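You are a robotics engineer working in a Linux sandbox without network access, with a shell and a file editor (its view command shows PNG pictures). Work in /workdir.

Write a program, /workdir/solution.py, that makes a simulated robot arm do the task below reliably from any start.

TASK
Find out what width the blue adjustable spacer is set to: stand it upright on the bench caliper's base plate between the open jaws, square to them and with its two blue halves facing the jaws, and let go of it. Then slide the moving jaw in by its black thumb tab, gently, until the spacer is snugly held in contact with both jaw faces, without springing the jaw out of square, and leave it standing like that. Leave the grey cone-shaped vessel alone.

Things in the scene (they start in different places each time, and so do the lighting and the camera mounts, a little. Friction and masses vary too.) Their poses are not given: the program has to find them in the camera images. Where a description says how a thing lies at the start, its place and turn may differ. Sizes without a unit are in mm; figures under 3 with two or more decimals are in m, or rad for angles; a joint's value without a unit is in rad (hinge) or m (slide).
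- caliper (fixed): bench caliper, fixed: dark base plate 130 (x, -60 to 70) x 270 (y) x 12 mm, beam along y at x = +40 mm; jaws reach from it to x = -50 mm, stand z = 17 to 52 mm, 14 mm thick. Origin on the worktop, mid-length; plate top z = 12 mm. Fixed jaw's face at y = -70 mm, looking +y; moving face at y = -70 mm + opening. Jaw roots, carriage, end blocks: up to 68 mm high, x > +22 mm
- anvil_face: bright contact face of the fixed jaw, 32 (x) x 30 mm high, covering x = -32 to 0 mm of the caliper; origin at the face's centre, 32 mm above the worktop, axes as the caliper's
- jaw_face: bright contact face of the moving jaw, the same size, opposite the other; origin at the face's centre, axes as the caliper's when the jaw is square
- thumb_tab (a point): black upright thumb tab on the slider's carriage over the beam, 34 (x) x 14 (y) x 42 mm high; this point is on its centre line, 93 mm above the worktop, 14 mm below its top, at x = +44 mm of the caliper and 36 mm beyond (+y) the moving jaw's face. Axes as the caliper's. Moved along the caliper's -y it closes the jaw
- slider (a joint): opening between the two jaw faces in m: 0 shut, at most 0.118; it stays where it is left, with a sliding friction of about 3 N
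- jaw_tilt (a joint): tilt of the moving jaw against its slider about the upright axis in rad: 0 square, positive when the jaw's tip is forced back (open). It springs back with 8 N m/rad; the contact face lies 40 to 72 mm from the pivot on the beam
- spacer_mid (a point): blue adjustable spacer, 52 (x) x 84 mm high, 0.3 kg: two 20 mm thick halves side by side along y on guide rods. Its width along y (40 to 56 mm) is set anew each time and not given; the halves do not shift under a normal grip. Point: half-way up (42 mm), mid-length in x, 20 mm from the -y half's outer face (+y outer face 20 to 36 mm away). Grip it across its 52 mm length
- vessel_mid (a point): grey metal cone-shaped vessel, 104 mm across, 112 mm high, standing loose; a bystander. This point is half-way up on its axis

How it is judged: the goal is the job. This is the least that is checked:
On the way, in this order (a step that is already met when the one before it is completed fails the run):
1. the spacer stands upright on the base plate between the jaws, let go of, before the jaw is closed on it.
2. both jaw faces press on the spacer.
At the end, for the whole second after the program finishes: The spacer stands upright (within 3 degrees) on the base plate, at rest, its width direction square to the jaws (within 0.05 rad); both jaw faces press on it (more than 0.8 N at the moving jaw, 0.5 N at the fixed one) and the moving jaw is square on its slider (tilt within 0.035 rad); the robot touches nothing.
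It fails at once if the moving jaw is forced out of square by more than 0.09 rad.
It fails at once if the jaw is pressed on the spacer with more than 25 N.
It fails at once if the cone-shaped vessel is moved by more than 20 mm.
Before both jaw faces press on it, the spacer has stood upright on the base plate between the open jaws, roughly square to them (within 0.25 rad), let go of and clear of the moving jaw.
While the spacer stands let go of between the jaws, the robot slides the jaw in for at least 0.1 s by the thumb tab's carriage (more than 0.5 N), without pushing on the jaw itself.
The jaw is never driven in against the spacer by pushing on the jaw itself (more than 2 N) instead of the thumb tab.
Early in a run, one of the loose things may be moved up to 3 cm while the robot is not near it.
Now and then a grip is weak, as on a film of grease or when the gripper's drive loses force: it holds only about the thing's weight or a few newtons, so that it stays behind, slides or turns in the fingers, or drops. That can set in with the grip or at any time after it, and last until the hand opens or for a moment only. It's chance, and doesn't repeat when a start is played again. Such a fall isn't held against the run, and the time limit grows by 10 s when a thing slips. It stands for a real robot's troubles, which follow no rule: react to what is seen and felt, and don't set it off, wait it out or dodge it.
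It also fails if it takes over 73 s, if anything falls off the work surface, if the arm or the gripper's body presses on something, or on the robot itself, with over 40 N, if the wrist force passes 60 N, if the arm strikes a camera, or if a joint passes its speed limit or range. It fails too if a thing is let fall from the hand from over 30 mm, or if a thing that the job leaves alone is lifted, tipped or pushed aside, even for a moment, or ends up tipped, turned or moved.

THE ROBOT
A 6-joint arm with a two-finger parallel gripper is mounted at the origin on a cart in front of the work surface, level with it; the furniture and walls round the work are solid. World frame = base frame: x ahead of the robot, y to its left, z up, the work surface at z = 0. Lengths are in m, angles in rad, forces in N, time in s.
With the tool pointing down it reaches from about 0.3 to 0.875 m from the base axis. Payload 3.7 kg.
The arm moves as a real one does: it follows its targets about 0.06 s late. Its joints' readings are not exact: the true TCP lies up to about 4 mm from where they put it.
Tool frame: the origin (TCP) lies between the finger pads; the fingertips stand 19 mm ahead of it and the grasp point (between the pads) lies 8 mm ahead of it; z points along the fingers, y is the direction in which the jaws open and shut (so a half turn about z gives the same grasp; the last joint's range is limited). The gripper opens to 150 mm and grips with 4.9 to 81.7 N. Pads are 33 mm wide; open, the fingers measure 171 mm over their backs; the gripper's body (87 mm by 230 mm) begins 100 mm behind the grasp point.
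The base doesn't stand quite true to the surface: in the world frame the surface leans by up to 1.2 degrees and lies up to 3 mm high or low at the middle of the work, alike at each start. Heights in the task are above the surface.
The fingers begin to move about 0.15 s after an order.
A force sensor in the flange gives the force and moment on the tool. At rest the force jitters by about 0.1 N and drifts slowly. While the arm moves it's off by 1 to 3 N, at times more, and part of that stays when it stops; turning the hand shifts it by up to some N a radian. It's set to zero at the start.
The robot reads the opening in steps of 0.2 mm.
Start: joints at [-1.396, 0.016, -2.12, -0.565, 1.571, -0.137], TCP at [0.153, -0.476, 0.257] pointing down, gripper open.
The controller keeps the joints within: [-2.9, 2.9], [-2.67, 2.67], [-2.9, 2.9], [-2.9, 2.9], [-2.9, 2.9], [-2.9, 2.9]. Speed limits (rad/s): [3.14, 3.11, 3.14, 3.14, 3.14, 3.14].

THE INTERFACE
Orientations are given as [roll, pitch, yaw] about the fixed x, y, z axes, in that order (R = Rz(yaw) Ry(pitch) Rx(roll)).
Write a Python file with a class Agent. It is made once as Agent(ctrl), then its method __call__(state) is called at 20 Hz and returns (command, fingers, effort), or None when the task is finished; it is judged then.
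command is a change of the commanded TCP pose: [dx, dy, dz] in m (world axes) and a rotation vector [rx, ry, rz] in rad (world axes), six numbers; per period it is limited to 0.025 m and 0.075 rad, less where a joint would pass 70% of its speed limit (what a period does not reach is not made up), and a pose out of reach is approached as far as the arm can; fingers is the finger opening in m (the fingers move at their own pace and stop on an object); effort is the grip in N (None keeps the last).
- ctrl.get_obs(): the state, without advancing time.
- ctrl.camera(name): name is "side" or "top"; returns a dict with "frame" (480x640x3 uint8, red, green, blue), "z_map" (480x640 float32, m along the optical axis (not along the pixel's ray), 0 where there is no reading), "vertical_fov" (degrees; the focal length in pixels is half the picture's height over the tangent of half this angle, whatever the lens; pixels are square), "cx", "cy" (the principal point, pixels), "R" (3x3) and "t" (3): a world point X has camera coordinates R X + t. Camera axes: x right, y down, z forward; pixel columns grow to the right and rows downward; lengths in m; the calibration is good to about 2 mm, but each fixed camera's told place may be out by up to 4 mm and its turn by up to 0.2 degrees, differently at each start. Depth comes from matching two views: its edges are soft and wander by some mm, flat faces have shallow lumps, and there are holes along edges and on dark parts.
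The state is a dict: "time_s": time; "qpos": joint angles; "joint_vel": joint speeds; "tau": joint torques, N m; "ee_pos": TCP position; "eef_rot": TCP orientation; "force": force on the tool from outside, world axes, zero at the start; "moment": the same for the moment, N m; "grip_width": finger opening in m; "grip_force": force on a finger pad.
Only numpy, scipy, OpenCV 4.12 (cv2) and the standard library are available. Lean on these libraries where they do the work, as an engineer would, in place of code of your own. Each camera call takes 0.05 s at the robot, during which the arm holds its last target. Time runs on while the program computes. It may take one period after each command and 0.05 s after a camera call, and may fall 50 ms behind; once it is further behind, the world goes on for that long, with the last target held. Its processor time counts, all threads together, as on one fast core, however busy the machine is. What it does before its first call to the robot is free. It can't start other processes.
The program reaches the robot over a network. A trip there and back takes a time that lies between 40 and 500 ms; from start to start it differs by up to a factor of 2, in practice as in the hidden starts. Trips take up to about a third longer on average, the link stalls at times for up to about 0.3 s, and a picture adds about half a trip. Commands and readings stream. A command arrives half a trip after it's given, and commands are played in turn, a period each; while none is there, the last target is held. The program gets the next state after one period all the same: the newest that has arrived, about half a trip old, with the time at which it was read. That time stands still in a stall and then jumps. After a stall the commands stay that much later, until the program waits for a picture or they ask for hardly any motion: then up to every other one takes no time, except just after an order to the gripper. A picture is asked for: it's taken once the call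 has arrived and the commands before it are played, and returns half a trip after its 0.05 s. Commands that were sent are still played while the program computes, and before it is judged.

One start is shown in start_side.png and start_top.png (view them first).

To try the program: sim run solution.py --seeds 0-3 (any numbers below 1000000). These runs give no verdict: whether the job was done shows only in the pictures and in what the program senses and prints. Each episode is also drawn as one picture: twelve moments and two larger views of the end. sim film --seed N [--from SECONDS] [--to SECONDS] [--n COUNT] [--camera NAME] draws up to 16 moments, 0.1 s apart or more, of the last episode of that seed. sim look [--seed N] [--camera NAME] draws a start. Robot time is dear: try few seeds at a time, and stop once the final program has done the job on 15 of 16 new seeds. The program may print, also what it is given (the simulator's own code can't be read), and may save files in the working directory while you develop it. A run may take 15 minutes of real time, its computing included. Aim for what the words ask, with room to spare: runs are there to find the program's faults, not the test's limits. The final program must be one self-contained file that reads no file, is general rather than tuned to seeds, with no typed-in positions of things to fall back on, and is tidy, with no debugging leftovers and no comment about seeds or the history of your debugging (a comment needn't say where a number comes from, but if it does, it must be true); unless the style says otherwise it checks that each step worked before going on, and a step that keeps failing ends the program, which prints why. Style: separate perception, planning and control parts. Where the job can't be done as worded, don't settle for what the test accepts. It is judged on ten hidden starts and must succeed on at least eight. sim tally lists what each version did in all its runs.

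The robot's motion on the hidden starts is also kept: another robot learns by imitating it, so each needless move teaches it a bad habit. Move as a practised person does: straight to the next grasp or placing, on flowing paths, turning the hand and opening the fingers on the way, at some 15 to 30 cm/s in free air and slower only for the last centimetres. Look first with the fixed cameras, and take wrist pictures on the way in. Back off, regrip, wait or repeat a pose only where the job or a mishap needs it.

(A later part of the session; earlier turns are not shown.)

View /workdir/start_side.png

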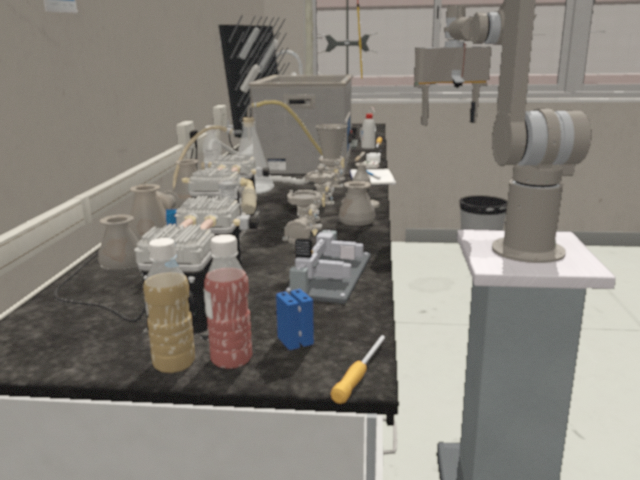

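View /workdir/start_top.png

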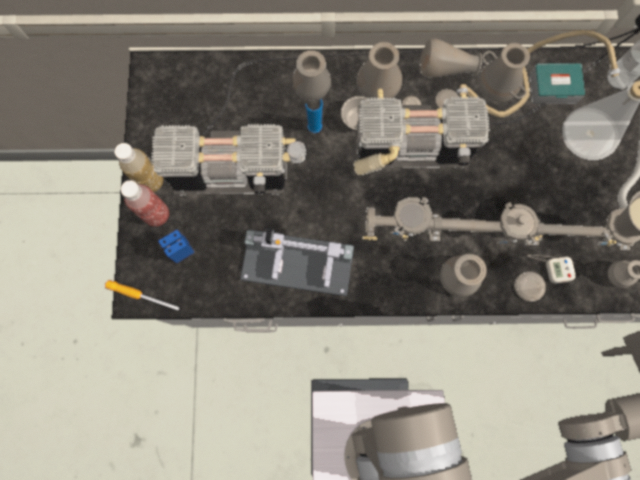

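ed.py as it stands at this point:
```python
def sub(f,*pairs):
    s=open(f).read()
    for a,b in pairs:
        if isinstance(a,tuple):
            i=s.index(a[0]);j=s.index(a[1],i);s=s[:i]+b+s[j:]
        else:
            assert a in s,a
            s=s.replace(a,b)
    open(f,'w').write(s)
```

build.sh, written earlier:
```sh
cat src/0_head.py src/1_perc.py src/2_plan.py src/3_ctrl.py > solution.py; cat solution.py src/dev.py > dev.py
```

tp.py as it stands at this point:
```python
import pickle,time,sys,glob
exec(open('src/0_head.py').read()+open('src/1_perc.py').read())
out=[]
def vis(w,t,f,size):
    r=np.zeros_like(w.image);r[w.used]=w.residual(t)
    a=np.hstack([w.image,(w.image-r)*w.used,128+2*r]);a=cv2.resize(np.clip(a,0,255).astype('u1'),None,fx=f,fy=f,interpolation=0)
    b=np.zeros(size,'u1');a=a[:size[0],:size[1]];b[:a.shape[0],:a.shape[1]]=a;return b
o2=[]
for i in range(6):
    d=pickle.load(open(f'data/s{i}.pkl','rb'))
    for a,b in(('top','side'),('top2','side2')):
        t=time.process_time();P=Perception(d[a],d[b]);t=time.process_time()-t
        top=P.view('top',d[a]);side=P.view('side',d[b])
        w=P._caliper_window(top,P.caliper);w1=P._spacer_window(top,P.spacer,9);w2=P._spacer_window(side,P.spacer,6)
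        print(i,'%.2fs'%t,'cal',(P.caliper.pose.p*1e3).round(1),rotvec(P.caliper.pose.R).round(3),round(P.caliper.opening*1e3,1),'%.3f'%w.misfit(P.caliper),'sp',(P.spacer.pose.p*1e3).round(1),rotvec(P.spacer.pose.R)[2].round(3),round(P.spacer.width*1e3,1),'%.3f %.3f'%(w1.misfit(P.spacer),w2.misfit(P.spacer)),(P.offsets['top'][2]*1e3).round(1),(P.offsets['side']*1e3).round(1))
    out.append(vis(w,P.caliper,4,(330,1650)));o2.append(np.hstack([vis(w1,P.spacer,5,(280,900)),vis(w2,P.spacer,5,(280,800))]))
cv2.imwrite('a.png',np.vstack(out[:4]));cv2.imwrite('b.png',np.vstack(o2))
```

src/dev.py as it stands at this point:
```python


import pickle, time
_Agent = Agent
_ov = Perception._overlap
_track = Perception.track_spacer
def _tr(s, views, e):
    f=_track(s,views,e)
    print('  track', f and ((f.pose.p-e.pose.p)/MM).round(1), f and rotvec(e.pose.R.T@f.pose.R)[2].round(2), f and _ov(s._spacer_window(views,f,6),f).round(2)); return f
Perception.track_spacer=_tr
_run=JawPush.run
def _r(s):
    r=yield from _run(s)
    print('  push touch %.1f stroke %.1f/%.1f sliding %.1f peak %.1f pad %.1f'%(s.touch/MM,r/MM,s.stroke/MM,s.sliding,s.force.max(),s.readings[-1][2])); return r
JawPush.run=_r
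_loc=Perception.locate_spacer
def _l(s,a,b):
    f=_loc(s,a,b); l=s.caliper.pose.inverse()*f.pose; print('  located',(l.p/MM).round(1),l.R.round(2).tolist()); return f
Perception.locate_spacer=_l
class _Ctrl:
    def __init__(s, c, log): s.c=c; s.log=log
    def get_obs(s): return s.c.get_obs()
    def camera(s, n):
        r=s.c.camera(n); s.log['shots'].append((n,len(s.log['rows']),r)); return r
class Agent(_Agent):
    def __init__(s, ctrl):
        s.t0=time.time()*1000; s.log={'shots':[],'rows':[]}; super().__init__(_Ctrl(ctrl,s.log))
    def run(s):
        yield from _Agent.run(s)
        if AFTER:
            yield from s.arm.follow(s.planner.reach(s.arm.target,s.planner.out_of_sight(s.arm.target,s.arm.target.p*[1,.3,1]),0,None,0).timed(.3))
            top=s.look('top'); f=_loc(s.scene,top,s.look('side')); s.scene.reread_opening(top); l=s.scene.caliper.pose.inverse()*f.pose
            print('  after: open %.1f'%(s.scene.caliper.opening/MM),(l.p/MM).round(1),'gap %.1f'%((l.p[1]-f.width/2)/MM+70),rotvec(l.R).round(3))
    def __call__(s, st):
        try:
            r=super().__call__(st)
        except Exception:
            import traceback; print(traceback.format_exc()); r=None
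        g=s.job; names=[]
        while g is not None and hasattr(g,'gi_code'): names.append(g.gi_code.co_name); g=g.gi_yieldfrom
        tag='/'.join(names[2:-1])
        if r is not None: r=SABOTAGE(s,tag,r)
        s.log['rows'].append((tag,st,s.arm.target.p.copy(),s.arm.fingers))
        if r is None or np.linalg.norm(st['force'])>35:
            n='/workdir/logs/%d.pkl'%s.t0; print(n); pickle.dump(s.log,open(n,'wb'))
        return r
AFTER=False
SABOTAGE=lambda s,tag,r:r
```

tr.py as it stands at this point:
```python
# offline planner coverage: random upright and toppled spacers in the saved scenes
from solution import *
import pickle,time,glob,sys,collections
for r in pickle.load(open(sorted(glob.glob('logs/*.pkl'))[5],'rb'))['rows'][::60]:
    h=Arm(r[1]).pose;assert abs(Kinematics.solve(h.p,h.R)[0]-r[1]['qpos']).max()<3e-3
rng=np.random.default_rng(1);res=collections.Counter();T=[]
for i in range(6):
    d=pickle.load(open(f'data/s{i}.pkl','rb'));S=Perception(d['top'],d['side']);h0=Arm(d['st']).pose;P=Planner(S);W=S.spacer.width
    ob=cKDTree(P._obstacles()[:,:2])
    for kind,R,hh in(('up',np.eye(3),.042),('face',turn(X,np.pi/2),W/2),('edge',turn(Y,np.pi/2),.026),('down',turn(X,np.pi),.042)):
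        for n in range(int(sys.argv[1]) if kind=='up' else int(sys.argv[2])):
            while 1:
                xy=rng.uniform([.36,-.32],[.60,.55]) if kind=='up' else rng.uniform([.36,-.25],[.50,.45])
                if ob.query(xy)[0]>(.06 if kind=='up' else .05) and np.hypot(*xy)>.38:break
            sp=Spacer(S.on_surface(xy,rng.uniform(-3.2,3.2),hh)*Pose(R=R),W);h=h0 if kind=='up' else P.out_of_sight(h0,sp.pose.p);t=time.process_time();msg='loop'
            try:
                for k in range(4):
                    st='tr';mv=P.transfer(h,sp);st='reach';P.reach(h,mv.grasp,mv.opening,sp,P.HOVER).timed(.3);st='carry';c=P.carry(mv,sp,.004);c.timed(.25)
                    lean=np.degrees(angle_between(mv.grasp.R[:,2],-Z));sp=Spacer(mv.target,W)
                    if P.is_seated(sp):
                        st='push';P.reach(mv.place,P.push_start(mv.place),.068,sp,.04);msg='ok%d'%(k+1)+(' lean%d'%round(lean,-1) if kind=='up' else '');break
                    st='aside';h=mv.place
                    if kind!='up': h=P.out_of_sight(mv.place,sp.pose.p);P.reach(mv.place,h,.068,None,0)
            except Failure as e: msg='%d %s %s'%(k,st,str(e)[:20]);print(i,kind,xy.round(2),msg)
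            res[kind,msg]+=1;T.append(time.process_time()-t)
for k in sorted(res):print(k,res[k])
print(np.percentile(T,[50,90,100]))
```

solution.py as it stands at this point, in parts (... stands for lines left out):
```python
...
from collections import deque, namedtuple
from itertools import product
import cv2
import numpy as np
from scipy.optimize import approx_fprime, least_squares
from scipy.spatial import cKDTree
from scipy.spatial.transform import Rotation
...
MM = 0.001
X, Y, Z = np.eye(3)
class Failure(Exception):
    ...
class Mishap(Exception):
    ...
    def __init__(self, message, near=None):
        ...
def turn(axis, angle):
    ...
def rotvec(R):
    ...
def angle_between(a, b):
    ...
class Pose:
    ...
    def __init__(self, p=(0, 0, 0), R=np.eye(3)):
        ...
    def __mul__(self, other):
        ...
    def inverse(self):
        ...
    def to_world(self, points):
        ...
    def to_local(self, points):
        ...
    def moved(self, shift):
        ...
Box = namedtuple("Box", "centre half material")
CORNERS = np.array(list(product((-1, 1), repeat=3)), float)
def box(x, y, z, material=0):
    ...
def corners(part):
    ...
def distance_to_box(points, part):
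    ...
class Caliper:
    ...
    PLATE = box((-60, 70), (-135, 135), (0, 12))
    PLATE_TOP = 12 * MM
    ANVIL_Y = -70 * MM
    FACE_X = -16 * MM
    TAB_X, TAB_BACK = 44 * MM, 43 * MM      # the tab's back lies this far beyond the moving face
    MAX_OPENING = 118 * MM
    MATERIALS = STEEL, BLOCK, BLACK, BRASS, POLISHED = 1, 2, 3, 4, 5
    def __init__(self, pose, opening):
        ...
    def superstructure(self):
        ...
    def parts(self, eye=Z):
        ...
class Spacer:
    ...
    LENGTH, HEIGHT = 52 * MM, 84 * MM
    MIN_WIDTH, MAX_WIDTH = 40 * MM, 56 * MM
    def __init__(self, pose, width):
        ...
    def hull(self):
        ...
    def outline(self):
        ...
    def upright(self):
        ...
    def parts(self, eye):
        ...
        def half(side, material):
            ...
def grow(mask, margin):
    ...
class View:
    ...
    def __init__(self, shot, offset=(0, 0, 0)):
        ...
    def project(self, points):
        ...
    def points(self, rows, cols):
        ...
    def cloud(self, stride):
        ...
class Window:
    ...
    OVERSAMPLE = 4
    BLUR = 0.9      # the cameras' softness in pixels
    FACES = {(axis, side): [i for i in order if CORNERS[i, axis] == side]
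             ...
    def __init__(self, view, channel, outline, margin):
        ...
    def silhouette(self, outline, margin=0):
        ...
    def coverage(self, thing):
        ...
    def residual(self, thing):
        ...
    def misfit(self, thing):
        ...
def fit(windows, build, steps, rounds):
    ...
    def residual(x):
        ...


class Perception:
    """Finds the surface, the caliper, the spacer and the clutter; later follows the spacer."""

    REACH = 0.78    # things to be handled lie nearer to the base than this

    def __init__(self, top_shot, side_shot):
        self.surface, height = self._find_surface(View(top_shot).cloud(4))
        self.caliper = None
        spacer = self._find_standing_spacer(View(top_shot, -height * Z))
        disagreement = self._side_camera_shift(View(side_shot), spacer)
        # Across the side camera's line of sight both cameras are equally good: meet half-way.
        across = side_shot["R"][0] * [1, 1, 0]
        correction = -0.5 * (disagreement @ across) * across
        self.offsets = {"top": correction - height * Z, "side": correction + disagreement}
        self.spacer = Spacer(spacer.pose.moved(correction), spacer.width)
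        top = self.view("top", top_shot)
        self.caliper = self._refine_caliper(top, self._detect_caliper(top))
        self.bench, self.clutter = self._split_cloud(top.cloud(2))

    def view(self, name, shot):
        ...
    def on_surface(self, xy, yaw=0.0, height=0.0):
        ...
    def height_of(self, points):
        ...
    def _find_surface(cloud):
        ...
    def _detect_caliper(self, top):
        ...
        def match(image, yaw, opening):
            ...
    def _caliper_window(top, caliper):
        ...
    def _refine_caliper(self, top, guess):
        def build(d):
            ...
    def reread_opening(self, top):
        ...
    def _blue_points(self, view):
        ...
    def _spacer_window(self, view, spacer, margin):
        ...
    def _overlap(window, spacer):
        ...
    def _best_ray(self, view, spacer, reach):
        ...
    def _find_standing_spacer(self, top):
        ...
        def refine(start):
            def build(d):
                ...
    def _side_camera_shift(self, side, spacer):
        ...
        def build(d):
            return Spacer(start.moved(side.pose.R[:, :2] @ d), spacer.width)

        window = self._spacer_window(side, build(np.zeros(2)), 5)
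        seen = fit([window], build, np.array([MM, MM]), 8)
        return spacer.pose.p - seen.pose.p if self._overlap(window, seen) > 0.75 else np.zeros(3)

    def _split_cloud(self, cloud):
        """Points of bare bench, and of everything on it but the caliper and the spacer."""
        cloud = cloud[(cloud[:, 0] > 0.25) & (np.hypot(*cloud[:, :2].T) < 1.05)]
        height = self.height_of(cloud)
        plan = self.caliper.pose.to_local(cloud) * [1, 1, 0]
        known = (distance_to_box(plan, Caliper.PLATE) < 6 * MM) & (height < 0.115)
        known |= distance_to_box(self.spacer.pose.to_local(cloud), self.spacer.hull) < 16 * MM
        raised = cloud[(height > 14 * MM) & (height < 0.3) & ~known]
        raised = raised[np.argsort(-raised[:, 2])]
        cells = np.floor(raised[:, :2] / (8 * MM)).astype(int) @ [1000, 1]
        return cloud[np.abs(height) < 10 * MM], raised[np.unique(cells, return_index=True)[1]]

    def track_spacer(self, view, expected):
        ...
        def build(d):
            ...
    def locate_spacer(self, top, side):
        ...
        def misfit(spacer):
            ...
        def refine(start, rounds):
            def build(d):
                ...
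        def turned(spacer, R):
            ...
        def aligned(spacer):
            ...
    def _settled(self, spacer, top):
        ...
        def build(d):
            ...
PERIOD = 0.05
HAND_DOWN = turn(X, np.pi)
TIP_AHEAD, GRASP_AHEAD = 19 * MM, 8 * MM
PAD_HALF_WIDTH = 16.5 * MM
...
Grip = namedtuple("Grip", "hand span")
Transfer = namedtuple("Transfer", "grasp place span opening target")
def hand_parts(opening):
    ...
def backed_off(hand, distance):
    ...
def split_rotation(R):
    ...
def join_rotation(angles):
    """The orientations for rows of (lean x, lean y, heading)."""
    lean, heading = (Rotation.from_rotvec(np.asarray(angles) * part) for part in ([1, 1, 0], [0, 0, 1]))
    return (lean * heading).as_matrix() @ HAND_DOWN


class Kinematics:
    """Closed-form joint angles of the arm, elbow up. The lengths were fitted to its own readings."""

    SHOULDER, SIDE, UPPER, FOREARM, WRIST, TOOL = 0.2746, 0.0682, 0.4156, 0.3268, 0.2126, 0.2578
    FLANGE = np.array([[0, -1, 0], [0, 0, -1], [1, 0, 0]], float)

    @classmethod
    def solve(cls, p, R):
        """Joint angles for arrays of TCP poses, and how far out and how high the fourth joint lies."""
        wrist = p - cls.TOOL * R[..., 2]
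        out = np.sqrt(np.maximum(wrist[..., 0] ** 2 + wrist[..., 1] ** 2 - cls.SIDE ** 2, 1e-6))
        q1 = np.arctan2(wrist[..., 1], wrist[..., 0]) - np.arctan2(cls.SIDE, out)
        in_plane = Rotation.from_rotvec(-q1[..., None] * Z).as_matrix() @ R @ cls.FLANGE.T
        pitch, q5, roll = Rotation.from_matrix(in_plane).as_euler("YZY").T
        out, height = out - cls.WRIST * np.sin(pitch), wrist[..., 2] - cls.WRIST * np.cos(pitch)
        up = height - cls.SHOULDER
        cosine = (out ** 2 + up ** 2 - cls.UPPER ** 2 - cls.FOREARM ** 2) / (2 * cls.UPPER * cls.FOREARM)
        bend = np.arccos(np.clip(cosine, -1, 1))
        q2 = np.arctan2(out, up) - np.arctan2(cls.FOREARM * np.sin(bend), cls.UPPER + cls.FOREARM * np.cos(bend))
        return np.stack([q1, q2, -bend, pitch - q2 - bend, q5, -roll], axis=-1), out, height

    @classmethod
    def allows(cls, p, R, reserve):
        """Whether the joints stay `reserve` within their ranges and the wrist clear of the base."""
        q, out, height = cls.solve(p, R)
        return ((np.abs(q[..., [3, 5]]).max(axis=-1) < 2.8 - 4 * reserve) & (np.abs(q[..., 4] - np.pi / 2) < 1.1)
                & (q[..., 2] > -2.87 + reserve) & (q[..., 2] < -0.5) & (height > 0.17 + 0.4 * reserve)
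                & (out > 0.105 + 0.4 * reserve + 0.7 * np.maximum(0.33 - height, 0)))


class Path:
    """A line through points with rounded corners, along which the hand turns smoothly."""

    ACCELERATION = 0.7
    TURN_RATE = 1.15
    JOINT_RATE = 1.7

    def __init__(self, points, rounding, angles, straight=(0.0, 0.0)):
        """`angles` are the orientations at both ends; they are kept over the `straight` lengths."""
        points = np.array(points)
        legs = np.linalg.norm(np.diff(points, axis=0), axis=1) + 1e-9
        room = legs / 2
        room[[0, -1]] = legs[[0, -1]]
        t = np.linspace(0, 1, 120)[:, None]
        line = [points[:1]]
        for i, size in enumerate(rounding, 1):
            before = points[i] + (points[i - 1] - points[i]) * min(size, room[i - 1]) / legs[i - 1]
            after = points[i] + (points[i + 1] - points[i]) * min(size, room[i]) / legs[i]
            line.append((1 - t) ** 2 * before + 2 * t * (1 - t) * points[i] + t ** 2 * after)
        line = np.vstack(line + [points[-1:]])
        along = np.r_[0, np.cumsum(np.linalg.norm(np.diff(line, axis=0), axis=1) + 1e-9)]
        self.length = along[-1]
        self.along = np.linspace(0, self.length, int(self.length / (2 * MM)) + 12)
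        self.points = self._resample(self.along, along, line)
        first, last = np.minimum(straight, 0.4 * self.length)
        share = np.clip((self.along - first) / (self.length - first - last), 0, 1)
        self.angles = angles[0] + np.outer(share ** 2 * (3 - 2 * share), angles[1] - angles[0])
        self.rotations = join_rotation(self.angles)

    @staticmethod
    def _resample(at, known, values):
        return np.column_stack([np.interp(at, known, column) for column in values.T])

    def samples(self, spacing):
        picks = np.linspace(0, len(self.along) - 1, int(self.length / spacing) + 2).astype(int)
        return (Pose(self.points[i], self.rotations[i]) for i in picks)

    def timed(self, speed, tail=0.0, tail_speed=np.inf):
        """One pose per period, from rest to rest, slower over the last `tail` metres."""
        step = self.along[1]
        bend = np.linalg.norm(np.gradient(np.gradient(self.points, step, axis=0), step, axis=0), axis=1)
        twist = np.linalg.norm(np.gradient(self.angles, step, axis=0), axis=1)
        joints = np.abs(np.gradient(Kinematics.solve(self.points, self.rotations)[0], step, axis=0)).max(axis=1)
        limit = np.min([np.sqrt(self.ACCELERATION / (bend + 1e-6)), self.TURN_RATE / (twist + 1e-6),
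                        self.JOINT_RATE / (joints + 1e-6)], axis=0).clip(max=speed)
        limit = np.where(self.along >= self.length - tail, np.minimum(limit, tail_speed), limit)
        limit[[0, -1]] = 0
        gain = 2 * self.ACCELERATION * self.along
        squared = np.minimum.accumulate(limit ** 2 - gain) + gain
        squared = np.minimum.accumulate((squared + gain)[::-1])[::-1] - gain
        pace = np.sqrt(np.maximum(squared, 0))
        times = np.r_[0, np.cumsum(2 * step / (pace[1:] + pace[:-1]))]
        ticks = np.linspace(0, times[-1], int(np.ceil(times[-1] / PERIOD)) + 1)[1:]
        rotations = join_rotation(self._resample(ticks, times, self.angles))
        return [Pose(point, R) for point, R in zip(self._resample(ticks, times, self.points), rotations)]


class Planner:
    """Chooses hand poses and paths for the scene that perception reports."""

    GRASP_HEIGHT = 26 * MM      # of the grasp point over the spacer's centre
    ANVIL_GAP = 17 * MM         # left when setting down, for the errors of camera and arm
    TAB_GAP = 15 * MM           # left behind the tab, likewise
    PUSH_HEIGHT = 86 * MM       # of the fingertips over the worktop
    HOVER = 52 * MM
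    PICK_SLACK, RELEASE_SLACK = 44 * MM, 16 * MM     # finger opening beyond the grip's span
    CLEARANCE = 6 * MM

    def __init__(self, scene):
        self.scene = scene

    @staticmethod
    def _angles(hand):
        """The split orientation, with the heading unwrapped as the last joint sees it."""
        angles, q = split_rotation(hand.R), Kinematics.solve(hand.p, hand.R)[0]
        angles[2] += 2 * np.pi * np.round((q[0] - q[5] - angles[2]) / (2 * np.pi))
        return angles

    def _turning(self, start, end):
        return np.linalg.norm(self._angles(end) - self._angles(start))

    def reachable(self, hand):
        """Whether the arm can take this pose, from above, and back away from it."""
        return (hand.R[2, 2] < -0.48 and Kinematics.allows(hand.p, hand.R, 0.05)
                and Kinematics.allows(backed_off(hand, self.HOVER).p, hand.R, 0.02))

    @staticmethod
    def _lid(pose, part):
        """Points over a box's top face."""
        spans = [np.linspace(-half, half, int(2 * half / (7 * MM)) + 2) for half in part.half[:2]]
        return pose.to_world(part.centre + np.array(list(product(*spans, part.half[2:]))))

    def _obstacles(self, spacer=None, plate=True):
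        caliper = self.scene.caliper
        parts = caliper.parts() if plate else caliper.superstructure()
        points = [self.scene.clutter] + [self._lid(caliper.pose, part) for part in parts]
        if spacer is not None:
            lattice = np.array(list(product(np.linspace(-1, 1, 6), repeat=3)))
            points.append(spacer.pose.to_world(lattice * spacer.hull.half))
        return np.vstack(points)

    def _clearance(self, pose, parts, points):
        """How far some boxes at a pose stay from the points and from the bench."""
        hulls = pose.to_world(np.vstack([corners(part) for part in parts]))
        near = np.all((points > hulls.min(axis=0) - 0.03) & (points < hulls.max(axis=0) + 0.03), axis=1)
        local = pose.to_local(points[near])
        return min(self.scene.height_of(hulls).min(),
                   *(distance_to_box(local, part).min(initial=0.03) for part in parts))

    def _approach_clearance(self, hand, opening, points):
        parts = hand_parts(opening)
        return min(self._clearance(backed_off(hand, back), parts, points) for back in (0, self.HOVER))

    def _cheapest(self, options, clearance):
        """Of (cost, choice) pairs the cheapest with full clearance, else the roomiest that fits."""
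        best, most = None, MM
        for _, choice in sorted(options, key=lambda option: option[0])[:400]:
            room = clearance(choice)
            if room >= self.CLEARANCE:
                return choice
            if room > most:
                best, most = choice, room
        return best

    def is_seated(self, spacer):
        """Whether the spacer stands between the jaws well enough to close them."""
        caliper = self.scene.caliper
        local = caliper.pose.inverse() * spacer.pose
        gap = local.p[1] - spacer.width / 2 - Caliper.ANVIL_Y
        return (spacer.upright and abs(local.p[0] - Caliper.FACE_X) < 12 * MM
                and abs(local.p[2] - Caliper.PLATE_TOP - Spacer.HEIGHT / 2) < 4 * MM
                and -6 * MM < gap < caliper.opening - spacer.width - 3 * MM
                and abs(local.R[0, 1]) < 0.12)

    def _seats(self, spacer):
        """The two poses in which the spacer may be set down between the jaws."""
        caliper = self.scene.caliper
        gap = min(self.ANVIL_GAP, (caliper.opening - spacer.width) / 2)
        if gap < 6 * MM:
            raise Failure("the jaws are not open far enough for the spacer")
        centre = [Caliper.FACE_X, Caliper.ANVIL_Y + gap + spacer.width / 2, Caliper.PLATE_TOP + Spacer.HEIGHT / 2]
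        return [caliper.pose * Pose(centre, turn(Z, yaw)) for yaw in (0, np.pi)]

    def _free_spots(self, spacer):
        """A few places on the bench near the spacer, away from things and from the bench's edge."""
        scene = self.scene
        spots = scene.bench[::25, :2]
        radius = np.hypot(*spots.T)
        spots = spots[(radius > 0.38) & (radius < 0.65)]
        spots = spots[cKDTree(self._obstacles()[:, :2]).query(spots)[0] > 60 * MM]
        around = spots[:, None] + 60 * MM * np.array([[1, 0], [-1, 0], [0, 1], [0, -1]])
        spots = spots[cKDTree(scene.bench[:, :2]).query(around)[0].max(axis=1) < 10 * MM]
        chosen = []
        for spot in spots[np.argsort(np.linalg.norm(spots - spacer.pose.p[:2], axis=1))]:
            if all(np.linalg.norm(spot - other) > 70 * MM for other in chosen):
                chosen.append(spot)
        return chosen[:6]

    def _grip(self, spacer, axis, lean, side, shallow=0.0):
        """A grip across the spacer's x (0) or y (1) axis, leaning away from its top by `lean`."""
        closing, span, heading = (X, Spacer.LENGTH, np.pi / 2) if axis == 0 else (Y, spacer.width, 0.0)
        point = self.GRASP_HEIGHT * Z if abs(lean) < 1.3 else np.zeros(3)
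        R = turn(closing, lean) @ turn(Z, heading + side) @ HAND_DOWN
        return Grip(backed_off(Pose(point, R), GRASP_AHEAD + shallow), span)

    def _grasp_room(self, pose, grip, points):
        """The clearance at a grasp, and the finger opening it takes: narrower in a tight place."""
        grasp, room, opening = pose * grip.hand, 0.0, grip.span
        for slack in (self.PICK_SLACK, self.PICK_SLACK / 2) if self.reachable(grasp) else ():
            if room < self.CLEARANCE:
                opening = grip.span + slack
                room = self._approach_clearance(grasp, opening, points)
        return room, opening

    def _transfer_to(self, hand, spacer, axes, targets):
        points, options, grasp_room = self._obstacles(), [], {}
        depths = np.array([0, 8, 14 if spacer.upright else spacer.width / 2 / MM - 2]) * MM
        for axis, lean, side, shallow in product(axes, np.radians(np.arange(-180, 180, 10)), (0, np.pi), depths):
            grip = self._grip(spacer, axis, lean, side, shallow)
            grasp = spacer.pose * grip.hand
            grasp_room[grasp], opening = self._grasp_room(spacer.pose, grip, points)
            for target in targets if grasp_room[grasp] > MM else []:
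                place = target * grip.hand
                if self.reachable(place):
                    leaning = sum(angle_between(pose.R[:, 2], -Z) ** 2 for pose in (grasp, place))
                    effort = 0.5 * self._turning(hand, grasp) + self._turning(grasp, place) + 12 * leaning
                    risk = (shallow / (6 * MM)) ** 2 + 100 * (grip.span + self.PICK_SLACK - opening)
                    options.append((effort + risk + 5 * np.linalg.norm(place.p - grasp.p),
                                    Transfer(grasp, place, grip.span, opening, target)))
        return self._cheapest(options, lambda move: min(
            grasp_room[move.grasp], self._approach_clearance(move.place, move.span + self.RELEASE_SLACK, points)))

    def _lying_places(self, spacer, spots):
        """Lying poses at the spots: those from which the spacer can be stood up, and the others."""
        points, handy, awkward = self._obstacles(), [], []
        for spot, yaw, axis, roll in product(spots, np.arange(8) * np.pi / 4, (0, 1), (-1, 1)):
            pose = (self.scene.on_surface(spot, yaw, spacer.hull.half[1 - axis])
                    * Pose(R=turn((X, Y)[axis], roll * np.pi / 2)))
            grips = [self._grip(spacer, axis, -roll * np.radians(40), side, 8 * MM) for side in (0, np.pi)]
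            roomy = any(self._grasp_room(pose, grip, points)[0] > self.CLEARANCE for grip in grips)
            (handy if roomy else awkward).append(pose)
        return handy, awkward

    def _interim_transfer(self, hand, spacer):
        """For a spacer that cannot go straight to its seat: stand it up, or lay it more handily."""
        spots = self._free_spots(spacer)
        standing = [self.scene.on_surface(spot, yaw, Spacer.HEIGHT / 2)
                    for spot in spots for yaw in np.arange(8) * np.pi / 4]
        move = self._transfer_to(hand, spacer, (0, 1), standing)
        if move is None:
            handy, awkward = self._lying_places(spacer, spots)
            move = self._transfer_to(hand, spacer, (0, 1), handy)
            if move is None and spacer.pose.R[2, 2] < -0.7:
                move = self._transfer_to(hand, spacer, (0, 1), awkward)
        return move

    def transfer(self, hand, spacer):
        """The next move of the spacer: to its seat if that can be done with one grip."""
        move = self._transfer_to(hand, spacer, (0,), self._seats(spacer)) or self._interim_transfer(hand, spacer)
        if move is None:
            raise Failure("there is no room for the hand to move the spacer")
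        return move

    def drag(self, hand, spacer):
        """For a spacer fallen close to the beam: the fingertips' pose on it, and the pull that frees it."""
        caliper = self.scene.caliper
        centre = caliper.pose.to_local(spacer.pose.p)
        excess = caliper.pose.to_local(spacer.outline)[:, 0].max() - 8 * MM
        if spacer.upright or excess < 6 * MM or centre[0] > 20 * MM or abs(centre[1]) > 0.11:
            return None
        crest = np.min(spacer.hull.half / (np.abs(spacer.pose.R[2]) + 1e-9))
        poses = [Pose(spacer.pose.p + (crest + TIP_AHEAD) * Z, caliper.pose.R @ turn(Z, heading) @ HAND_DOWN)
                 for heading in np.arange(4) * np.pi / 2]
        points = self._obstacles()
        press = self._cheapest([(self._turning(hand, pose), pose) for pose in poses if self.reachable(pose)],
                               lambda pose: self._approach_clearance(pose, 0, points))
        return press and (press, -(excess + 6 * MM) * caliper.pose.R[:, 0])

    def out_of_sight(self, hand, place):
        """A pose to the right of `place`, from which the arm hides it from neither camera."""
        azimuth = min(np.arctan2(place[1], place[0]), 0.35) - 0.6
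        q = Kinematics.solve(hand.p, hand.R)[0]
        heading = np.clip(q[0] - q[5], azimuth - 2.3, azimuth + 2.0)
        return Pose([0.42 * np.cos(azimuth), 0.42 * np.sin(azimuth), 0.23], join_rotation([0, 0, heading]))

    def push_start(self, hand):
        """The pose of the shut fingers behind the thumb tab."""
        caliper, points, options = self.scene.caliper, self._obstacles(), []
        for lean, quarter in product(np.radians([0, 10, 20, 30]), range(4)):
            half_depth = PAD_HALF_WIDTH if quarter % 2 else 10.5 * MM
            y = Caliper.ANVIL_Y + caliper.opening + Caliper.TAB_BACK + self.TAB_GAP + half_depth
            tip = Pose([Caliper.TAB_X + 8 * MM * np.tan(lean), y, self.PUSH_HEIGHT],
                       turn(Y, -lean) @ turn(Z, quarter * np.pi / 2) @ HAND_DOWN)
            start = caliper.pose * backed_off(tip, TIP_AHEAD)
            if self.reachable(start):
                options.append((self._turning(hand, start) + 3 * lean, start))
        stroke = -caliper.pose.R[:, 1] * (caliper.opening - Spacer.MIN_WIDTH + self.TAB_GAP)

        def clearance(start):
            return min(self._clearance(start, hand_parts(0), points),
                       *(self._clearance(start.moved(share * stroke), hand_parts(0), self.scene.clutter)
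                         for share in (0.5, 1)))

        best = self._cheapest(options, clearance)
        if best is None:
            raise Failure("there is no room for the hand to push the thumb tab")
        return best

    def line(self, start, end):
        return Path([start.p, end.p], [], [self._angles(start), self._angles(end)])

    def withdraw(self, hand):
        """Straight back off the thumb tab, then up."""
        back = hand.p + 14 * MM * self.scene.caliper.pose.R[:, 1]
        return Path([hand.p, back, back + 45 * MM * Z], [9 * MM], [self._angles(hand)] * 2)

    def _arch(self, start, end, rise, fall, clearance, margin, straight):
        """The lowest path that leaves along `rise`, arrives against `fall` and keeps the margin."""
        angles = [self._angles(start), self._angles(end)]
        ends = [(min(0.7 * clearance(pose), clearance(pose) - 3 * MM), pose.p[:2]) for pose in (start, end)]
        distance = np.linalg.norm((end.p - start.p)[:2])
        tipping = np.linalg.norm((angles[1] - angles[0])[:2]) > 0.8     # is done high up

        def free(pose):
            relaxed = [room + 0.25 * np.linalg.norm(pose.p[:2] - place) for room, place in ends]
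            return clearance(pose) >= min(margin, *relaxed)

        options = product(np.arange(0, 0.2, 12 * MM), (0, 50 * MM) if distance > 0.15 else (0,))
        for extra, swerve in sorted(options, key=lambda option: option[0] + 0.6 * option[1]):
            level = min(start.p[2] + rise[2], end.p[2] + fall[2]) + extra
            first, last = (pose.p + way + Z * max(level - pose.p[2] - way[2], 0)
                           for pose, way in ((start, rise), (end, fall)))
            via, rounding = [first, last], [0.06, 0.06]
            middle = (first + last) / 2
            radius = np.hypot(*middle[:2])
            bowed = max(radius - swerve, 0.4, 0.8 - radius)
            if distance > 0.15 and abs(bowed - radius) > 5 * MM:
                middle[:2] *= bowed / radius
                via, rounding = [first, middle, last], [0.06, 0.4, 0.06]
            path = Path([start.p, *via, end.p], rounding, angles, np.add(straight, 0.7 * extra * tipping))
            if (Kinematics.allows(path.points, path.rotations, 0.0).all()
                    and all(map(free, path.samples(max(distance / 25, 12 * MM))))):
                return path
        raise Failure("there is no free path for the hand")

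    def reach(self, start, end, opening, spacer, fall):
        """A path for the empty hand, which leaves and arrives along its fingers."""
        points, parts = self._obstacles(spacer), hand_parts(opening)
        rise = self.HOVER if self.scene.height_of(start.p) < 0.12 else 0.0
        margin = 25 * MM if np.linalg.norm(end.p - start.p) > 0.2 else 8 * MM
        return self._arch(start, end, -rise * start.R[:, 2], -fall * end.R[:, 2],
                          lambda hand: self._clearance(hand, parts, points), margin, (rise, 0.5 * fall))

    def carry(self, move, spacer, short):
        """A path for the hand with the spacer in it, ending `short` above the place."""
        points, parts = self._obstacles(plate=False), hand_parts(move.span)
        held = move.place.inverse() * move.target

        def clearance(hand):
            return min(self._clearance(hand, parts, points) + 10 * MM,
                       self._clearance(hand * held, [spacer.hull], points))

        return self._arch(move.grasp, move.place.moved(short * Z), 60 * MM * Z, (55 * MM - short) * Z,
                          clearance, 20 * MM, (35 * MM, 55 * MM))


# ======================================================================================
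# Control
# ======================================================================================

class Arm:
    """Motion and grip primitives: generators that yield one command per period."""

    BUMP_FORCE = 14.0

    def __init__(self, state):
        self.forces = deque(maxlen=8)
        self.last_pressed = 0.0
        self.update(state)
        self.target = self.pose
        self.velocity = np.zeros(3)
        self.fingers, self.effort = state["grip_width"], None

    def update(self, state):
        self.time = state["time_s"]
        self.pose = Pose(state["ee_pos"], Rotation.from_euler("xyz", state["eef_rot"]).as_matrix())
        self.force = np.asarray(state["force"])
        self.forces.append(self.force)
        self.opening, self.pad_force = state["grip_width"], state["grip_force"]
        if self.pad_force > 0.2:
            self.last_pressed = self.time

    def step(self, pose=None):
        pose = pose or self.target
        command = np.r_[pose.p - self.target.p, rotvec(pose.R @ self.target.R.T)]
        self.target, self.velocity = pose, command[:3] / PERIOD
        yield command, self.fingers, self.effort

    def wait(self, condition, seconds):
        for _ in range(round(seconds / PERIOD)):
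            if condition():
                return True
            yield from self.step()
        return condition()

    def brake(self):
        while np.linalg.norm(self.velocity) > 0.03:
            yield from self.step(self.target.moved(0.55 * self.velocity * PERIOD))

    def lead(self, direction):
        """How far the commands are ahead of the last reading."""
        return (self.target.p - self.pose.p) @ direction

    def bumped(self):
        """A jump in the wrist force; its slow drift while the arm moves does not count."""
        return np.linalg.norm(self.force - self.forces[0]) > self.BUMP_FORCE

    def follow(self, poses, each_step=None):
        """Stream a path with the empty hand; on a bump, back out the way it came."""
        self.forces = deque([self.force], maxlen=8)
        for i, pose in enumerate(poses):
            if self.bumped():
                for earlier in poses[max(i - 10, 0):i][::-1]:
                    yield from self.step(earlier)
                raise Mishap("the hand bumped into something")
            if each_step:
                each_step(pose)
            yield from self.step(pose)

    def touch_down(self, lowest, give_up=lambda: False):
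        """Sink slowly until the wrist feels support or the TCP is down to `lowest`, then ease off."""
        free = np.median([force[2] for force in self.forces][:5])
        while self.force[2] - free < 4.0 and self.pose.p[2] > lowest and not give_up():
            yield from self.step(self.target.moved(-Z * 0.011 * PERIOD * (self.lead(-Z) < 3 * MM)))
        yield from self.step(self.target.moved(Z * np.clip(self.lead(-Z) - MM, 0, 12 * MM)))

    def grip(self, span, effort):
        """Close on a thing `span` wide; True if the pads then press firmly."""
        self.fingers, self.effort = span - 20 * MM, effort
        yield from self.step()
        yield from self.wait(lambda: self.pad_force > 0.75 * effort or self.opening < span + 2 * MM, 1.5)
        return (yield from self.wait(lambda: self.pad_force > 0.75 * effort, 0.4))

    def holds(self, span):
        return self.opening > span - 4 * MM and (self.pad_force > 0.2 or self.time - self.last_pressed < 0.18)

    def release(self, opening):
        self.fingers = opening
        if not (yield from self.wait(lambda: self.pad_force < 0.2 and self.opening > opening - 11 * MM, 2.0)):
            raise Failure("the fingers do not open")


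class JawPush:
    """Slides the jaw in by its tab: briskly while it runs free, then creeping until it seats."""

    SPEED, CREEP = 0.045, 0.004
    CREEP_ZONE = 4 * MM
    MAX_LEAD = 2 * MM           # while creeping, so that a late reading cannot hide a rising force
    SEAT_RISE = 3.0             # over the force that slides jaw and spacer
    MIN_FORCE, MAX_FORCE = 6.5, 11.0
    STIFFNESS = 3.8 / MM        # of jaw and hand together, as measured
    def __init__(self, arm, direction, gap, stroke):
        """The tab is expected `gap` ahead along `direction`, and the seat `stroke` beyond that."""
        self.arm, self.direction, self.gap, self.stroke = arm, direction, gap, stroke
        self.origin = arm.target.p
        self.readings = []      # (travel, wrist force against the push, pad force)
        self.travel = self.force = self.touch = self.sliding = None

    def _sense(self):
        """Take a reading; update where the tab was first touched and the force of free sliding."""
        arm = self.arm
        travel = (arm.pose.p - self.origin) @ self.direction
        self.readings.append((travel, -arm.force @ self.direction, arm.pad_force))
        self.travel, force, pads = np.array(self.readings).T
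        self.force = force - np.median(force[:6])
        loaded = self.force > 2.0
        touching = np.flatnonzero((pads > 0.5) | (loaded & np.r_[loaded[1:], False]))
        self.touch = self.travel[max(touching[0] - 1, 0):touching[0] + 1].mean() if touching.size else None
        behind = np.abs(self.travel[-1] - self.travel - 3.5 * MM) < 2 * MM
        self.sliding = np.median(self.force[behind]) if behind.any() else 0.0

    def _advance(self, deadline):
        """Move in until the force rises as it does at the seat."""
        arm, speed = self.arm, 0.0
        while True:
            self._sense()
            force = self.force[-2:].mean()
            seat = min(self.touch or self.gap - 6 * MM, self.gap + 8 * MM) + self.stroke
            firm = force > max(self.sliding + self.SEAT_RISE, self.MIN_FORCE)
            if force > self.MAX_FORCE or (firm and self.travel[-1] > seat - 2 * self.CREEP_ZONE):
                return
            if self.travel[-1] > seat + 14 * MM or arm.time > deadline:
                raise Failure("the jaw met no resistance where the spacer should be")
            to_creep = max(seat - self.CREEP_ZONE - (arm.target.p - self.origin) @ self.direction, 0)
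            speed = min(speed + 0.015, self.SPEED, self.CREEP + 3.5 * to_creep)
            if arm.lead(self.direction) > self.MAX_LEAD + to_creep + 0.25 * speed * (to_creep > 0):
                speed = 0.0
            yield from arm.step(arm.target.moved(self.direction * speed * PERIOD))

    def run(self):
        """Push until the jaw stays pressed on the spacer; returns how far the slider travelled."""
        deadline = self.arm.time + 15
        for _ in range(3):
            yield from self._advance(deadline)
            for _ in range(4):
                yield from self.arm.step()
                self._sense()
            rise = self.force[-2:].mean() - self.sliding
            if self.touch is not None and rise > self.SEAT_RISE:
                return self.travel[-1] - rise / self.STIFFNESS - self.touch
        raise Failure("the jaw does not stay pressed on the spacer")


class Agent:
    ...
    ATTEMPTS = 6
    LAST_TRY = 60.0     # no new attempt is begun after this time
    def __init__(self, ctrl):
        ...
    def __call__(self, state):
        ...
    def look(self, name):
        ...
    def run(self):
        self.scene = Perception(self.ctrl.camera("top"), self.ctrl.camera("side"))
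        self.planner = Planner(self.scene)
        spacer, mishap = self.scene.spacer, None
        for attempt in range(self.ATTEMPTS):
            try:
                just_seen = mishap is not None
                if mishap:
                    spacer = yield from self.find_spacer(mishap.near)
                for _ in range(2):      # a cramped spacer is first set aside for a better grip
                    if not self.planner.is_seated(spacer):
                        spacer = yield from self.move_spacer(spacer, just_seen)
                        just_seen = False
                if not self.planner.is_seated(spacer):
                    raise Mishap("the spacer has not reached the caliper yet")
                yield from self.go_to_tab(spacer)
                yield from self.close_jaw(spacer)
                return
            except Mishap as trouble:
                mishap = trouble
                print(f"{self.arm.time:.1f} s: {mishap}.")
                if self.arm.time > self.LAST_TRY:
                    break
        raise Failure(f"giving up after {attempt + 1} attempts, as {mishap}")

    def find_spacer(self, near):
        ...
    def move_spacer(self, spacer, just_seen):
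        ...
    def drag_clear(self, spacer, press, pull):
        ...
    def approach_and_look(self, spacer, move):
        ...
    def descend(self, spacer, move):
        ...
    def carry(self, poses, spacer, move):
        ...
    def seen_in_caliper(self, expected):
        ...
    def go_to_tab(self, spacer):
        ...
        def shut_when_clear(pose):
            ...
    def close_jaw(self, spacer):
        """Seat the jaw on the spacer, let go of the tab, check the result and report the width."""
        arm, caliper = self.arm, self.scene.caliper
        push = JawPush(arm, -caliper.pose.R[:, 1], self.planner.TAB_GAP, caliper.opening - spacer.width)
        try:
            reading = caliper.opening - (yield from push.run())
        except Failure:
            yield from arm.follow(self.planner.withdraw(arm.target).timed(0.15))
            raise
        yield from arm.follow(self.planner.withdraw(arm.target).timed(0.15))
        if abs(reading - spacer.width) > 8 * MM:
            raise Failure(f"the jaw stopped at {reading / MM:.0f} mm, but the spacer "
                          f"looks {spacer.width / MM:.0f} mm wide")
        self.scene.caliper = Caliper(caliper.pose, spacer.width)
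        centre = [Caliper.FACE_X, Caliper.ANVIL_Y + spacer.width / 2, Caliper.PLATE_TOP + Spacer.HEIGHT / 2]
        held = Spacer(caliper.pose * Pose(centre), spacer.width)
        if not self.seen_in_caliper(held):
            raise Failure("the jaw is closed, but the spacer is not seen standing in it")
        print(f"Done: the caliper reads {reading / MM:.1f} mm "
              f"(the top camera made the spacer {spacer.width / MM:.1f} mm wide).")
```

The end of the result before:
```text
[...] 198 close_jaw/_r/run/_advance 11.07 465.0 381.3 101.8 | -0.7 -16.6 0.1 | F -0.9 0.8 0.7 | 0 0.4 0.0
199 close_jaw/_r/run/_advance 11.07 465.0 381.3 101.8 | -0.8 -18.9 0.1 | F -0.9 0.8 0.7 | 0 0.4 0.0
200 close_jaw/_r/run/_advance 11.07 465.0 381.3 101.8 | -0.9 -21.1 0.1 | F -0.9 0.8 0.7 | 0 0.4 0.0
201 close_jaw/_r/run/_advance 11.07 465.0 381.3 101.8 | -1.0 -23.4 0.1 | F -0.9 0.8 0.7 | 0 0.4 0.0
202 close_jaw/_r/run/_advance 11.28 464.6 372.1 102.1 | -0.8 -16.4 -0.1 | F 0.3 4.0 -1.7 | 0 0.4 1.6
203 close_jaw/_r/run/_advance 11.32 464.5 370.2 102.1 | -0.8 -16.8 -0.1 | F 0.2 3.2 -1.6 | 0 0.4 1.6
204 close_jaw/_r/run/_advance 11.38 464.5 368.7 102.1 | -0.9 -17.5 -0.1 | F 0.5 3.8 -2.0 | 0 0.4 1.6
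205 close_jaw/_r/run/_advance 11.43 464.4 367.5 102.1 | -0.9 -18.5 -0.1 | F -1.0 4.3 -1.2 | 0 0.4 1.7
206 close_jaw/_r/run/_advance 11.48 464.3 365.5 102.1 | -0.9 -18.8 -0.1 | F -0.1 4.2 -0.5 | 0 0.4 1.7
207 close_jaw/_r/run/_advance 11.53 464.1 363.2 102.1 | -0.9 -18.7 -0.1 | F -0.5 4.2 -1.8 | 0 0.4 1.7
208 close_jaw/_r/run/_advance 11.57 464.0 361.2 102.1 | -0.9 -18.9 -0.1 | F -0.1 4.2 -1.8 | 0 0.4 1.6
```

```bash
cd /workdir; cat > t17.py <<'E'
from solution import *
import pickle
L=pickle.load(open(f'logs/1799221014380.pkl','rb'));sh=L['shots'];S=Perception(sh[0][2],sh[1][2]);P=Planner(S);h=Arm(L['rows'][0][1]).pose
cv2.imwrite('a.png',sh[0][2]['frame'][...,::-1])
mv=P.transfer(h,S.spacer);e=backed_off(mv.grasp,P.HOVER);print(S.spacer.pose.p,P._angles(h),P._angles(e),mv.opening)
pts=P._obstacles(S.spacer);parts=hand_parts(mv.opening);print(P._clearance(h,parts,pts),P._clearance(e,parts,pts))
_P=Path.__init__
def I(s,*a):
    _P(s,*a);x=Kinematics.allows(s.points,s.rotations,0);c=[(round(P._clearance(p,parts,pts),3),p.p.round(2).tolist()) for p in s.samples(.04)];q=Kinematics.solve(s.points,s.rotations);print(x.mean().round(2),q[0][:,5].max().round(2),q[1].min().round(3),min(c[:-2]),c[-3:])
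Path.__init__=I
try:P.reach(h,e,mv.opening,S.spacer,.03)
except Failure as e:print(e)
E
python3 t17.py | cut -c1-200| awk 'NR<8||NR%4==0'
```

View /workdir/a.png

```text
[0.52305339 0.45285509 0.03755787] [ 6.86475225e-04  1.16419019e-04 -1.25898920e+00] [-0.09961715 -0.33182394 -0.25686185] 0.096
0.03 0.028778707139359587
1.0 0.98 0.155 (np.float64(0.021), [0.17, -0.45, 0.25]) [(np.float64(0.03), [0.49, 0.4, 0.16]), (np.float64(0.03), [0.49, 0.44, 0.15]), (np.float64(0.029), [0.5, 0.46, 0.12])]
1.0 0.98 0.156 (np.float64(0.021), [0.17, -0.45, 0.25]) [(np.float64(0.03), [0.49, 0.41, 0.17]), (np.float64(0.03), [0.5, 0.44, 0.15]), (np.float64(0.029), [0.5, 0.46, 0.12])]
1.0 0.98 0.156 (np.float64(0.019), [0.18, -0.44, 0.25]) [(np.float64(0.03), [0.49, 0.41, 0.18]), (np.float64(0.03), [0.5, 0.45, 0.16]), (np.float64(0.029), [0.5, 0.46, 0.12])]
1.0 0.98 0.155 (np.float64(0.021), [0.17, -0.45, 0.25]) [(np.float64(0.03), [0.49, 0.4, 0.16]), (np.float64(0.03), [0.49, 0.44, 0.15]), (np.float64(0.029), [0.5, 0.46, 0.12])]
1.0 0.98 0.157 (np.float64(0.019), [0.18, -0.44, 0.25]) [(np.float64(0.03), [0.49, 0.42, 0.18]), (np.float64(0.03), [0.5, 0.45, 0.16]), (np.float64(0.029), [0.5, 0.46, 0.12])]
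1.0 0.98 0.156 (np.float64(0.021), [0.17, -0.45, 0.25]) [(np.float64(0.03), [0.49, 0.41, 0.17]), (np.float64(0.03), [0.5, 0.44, 0.15]), (np.float64(0.029), [0.5, 0.46, 0.12])]
1.0 0.98 0.157 (np.float64(0.019), [0.18, -0.44, 0.25]) [(np.float64(0.03), [0.49, 0.42, 0.18]), (np.float64(0.03), [0.5, 0.45, 0.16]), (np.float64(0.029), [0.5, 0.46, 0.12])]
1.0 0.99 0.157 (np.float64(0.02), [0.17, -0.45, 0.26]) [(np.float64(0.03), [0.49, 0.45, 0.19]), (np.float64(0.03), [0.5, 0.46, 0.16]), (np.float64(0.029), [0.5, 0.46, 0.12])]
1.0 0.99 0.158 (np.float64(0.019), [0.18, -0.44, 0.26]) [(np.float64(0.03), [0.5, 0.46, 0.2]), (np.float64(0.03), [0.5, 0.46, 0.16]), (np.float64(0.029), [0.5, 0.46, 0.12])]
1.0 1.0 0.159 (np.float64(0.019), [0.18, -0.44, 0.26]) [(np.float64(0.03), [0.5, 0.46, 0.2]), (np.float64(0.03), [0.5, 0.46, 0.16]), (np.float64(0.029), [0.5, 0.46, 0.12])]
1.0 1.01 0.159 (np.float64(0.024), [0.19, -0.42, 0.28]) [(np.float64(0.03), [0.5, 0.46, 0.2]), (np.float64(0.03), [0.5, 0.46, 0.16]), (np.float64(0.029), [0.5, 0.46, 0.12])]
1.0 1.02 0.159 (np.float64(0.016), [0.18, -0.43, 0.3]) [(np.float64(0.03), [0.5, 0.46, 0.2]), (np.float64(0.03), [0.5, 0.46, 0.16]), (np.float64(0.029), [0.5, 0.46, 0.12])]
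1.0 1.04 0.158 (np.float64(0.024), [0.19, -0.43, 0.34]) [(np.float64(0.03), [0.5, 0.46, 0.2]), (np.float64(0.03), [0.5, 0.46, 0.16]), (np.float64(0.029), [0.5, 0.46, 0.12])]
```

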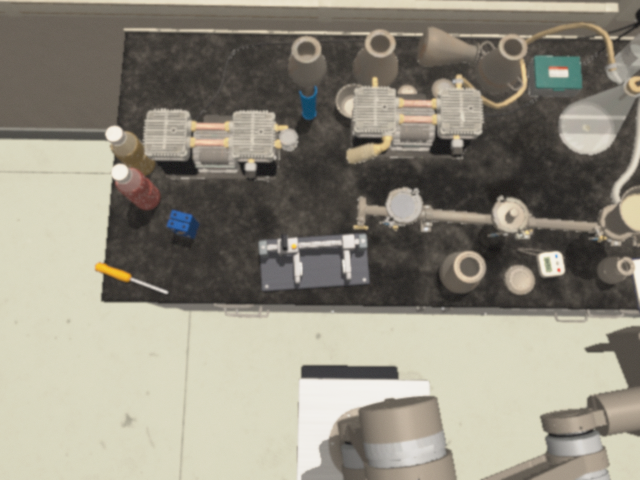

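```bash
cd /workdir; python3 - <<'E'
from ed import sub
sub('src/1_perc.py',("def __init__(self, top_shot, side_shot):","def __init__(self, top_shot, side_shot, tcp):"),("self._split_cloud(top.cloud(2))","self._split_cloud(top.cloud(2), tcp)"),
("def _split_cloud(self, cloud):","def _split_cloud(self, cloud, tcp):"),
("of everything on it but the caliper and the spacer.","of everything else but the caliper, the spacer and the robot."),
("        raised = cloud[(height > 14","        known |= (np.hypot(*(cloud - tcp)[:, :2].T) < 0.17) & (cloud[:, 2] > tcp[2] - 0.1)\n        raised = cloud[(height > 14"))
sub('src/2_plan.py',
("        def free(pose):","        def free(pose, wanted):"),("min(margin, *relaxed)","min(wanted, *relaxed)"),
('''        for extra, swerve in sorted(options, key=lambda option: option[0] + 0.6 * option[1]):
''','''        options = sorted(options, key=lambda option: option[0] + 0.6 * option[1])
        for wanted, (extra, swerve) in product((margin, self.CLEARANCE), options):
'''),
("all(map(free, path.samples(max(distance / 25, 12 * MM))))","all(free(pose, wanted) for pose in path.samples(max(distance / 25, 12 * MM)))"),
('''arrives against `fall` and keeps the margin."""''','''arrives against `fall` and, if it can, keeps the margin."""'''))
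sub('src/3_ctrl.py',('self.ctrl.camera("side"))\n        self.planner','self.ctrl.camera("side"), self.arm.pose.p)\n        self.planner'),
("SPEED, CREEP = 0.045, 0.004","SPEED, FEEL, CREEP = 0.045, 0.03, 0.004     # sliding the jaw, feeling for the tab, seating"),
("# (travel, wrist force against the push, pad force)","# (time, travel, wrist force against the push, pad force)"),
(('        """Take a reading;','        behind = np.abs'),'''        """Take a reading; update the travels either side of the first touch and the sliding force."""
        arm = self.arm
        if self.readings and arm.time == self.readings[-1][0]:
            return
        travel = (arm.pose.p - self.origin) @ self.direction
        self.readings.append((arm.time, travel, -arm.force @ self.direction, arm.pad_force))
        _, self.travel, force, pads = np.array(self.readings).T
        self.force = force - np.median(force[(self.travel < 4 * MM) | (self.travel == self.travel[0])])
        loaded = self.force > 2.0
        touching = np.flatnonzero((pads > 0.5) | (loaded & np.r_[loaded[1:], False]))
        self.touch = self.travel[[max(touching[0] - 1, 0), touching[0]]] if touching.size else None
'''),
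("            seat = min(self.touch or self.gap - 6 * MM, self.gap + 8 * MM) + self.stroke\n","            touched = self.touch is not None\n            seat = self.stroke + (min(self.touch[0], self.gap + 8 * MM) if touched else self.gap - 6 * MM)\n"),
("seat + 14 * MM or","seat + 20 * MM or"),
("min(speed + 0.015, self.SPEED, self","min(speed + 0.015, self.SPEED if touched else self.FEEL, self"),
('''returns how far the slider travelled."""''','''returns the least and most the slider moved."""'''),
("return self.travel[-1] - rise / self.STIFFNESS - self.touch\n","return self.travel[-1] - rise / self.STIFFNESS - self.touch[::-1]\n"),
("reading = caliper.opening - (yield from push.run())","high, low = caliper.opening - (yield from push.run())"),
(("        if abs(reading - spacer.width)","        self.scene.caliper = Caliper"),'''        # The closed opening is known to lie between two readings; the camera's width picks the point.
        reading = np.clip(spacer.width, low, high)
        if abs(reading - spacer.width) > 6 * MM:
            raise Failure(f"the jaw stopped at {reading / MM:.0f} mm, but the spacer "
                          f"looks {spacer.width / MM:.0f} mm wide")
'''),
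(('        print(f"Done','wide).")'),'''        print(f"Done: the spacer is {reading / MM:.1f} mm wide (by the slider's travel {low / MM:.1f} to "
              f"{high / MM:.1f} mm, by the top camera {spacer.width / MM:.1f} mm'''),('mmwide).")','mm).")'))
sub('src/dev.py',("s.touch/MM,r/MM","s.touch[0]/MM,r[0]/MM"),("s.readings[-1][2]","s.readings[-1][3]"))
sub('t17.py',("Perception(sh[0][2],sh[1][2])","Perception(sh[0][2],sh[1][2],L['rows'][0][1]['ee_pos'])"))
sub('tr.py',("Perception(d['top'],d['side'])","Perception(d['top'],d['side'],d['st']['ee_pos'])"))
E
sh build.sh; tail -26 solution.py; awk 'length>120{print FNR}' solution.py; python3 t17.py | cut -c1-150; OMP_NUM_THREADS=1 python3 tr.py 20 1; sim run dev.py --seeds 215-215
```

```text
            raise Mishap("the spacer is not standing between the jaws")
        if not (yield from arm.wait(lambda: arm.opening < 3 * MM, 1.5)):
            raise Failure("the fingers do not shut")

    def close_jaw(self, spacer):
        """Seat the jaw on the spacer, let go of the tab, check the result and report the width."""
        arm, caliper = self.arm, self.scene.caliper
        push = JawPush(arm, -caliper.pose.R[:, 1], self.planner.TAB_GAP, caliper.opening - spacer.width)
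        try:
            high, low = caliper.opening - (yield from push.run())
        except Failure:
            yield from arm.follow(self.planner.withdraw(arm.target).timed(0.15))
            raise
        yield from arm.follow(self.planner.withdraw(arm.target).timed(0.15))
        # The closed opening is known to lie between two readings; the camera's width picks the point.
        reading = np.clip(spacer.width, low, high)
        if abs(reading - spacer.width) > 6 * MM:
            raise Failure(f"the jaw stopped at {reading / MM:.0f} mm, but the spacer "
                          f"looks {spacer.width / MM:.0f} mm wide")
        self.scene.caliper = Caliper(caliper.pose, spacer.width)
        centre = [Caliper.FACE_X, Caliper.ANVIL_Y + spacer.width / 2, Caliper.PLATE_TOP + Spacer.HEIGHT / 2]
        held = Spacer(caliper.pose * Pose(centre), spacer.width)
        if not self.seen_in_caliper(held):
            raise Failure("the jaw is closed, but the spacer is not seen standing in it")
        print(f"Done: the spacer is {reading / MM:.1f} mm wide (by the slider's travel {low / MM:.1f} to "
              f"{high / MM:.1f} mm, by the top camera {spacer.width / MM:.1f} mm).")
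[0.52305339 0.45285509 0.03755787] [ 6.86475225e-04  1.16419019e-04 -1.25898920e+00] [-0.09961715 -0.33182394 -0.25686185] 0.096
0.03 0.028778707139359587
1.0 0.98 0.155 (np.float64(0.03), [0.15, -0.48, 0.26]) [(np.float64(0.03), [0.49, 0.4, 0.16]), (np.float64(0.03), [0.49, 0.44, 0.15]), (np.float64(0.0
4 up [0.59 0.42] 0 tr there is no room for
4 face [ 0.38 -0.18] 0 carry there is no free pat
('down', 'ok2') 4
('down', 'ok3') 2
('edge', 'ok2') 4
('edge', 'ok3') 2
('face', '0 carry there is no free pat') 1
('face', 'ok1') 5
('up', '0 tr there is no room for') 1
('up', 'loop') 1
('up', 'ok1 lean0') 106
('up', 'ok1 lean10') 7
('up', 'ok1 lean20') 2
('up', 'ok1 lean40') 1
('up', 'ok2 lean40') 2
[ 0.44376534  1.04507477 11.75187406]
seed 215: ran (39.36 s, 3.53 s of it while the program computed)
  peaks (forces smoothed over 0.04 s; joint_speed as a share of its limit): {'wrist_N': 16.34, 'joint_speed': 0.35}
  printed:
      track [-16.2 -15.2   0.3] 0.0 0.96
    5.0 s: the spacer has been moved.
      track None None None
    12.4 s: the spacer is not standing between the jaws.
      located [-12.5 -27.6  54. ] [[1.0, -0.01, -0.0], [0.01, 1.0, -0.0], [0.0, 0.0, 1.0]]
      track None None None
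    17.4 s: the spacer is not standing between the jaws.
      located [-12.5 -27.6  54. ] [[1.0, -0.01, -0.0], [0.01, 1.0, -0.0], [0.0, 0.0, 1.0]]
      track None None None
    22.4 s: the spacer is not standing between the jaws.
      located [-12.4 -27.6  54. ] [[1.0, -0.01, -0.0], [0.01, 1.0, -0.0], [0.0, 0.0, 1.0]]
      track None None None
    27.5 s: the spacer is not standing between the jaws.
      located [-12.5 -27.6  54. ] [[1.0, -0.01, -0.0], [0.01, 1.0, -0.0], [0.0, 0.0, 1.0]]
      track None None None
    32.9 s: the spacer is not standing between the jaws.
      located [-12.5 -27.6  54. ] [[1.0, -0.01, -0.0], [0.01, 1.0, -0.0], [0.0, 0.0, 1.0]]
      track None None None
    38.0 s: the spacer is not standing between the jaws.
    Stopped: giving up after 6 attempts, as the spacer is not standing between the jaws.
    /workdir/logs/1799221269417.pkl
seed 215 drawn, picture: /workdir/pics/film_52_215.png
1 run
```

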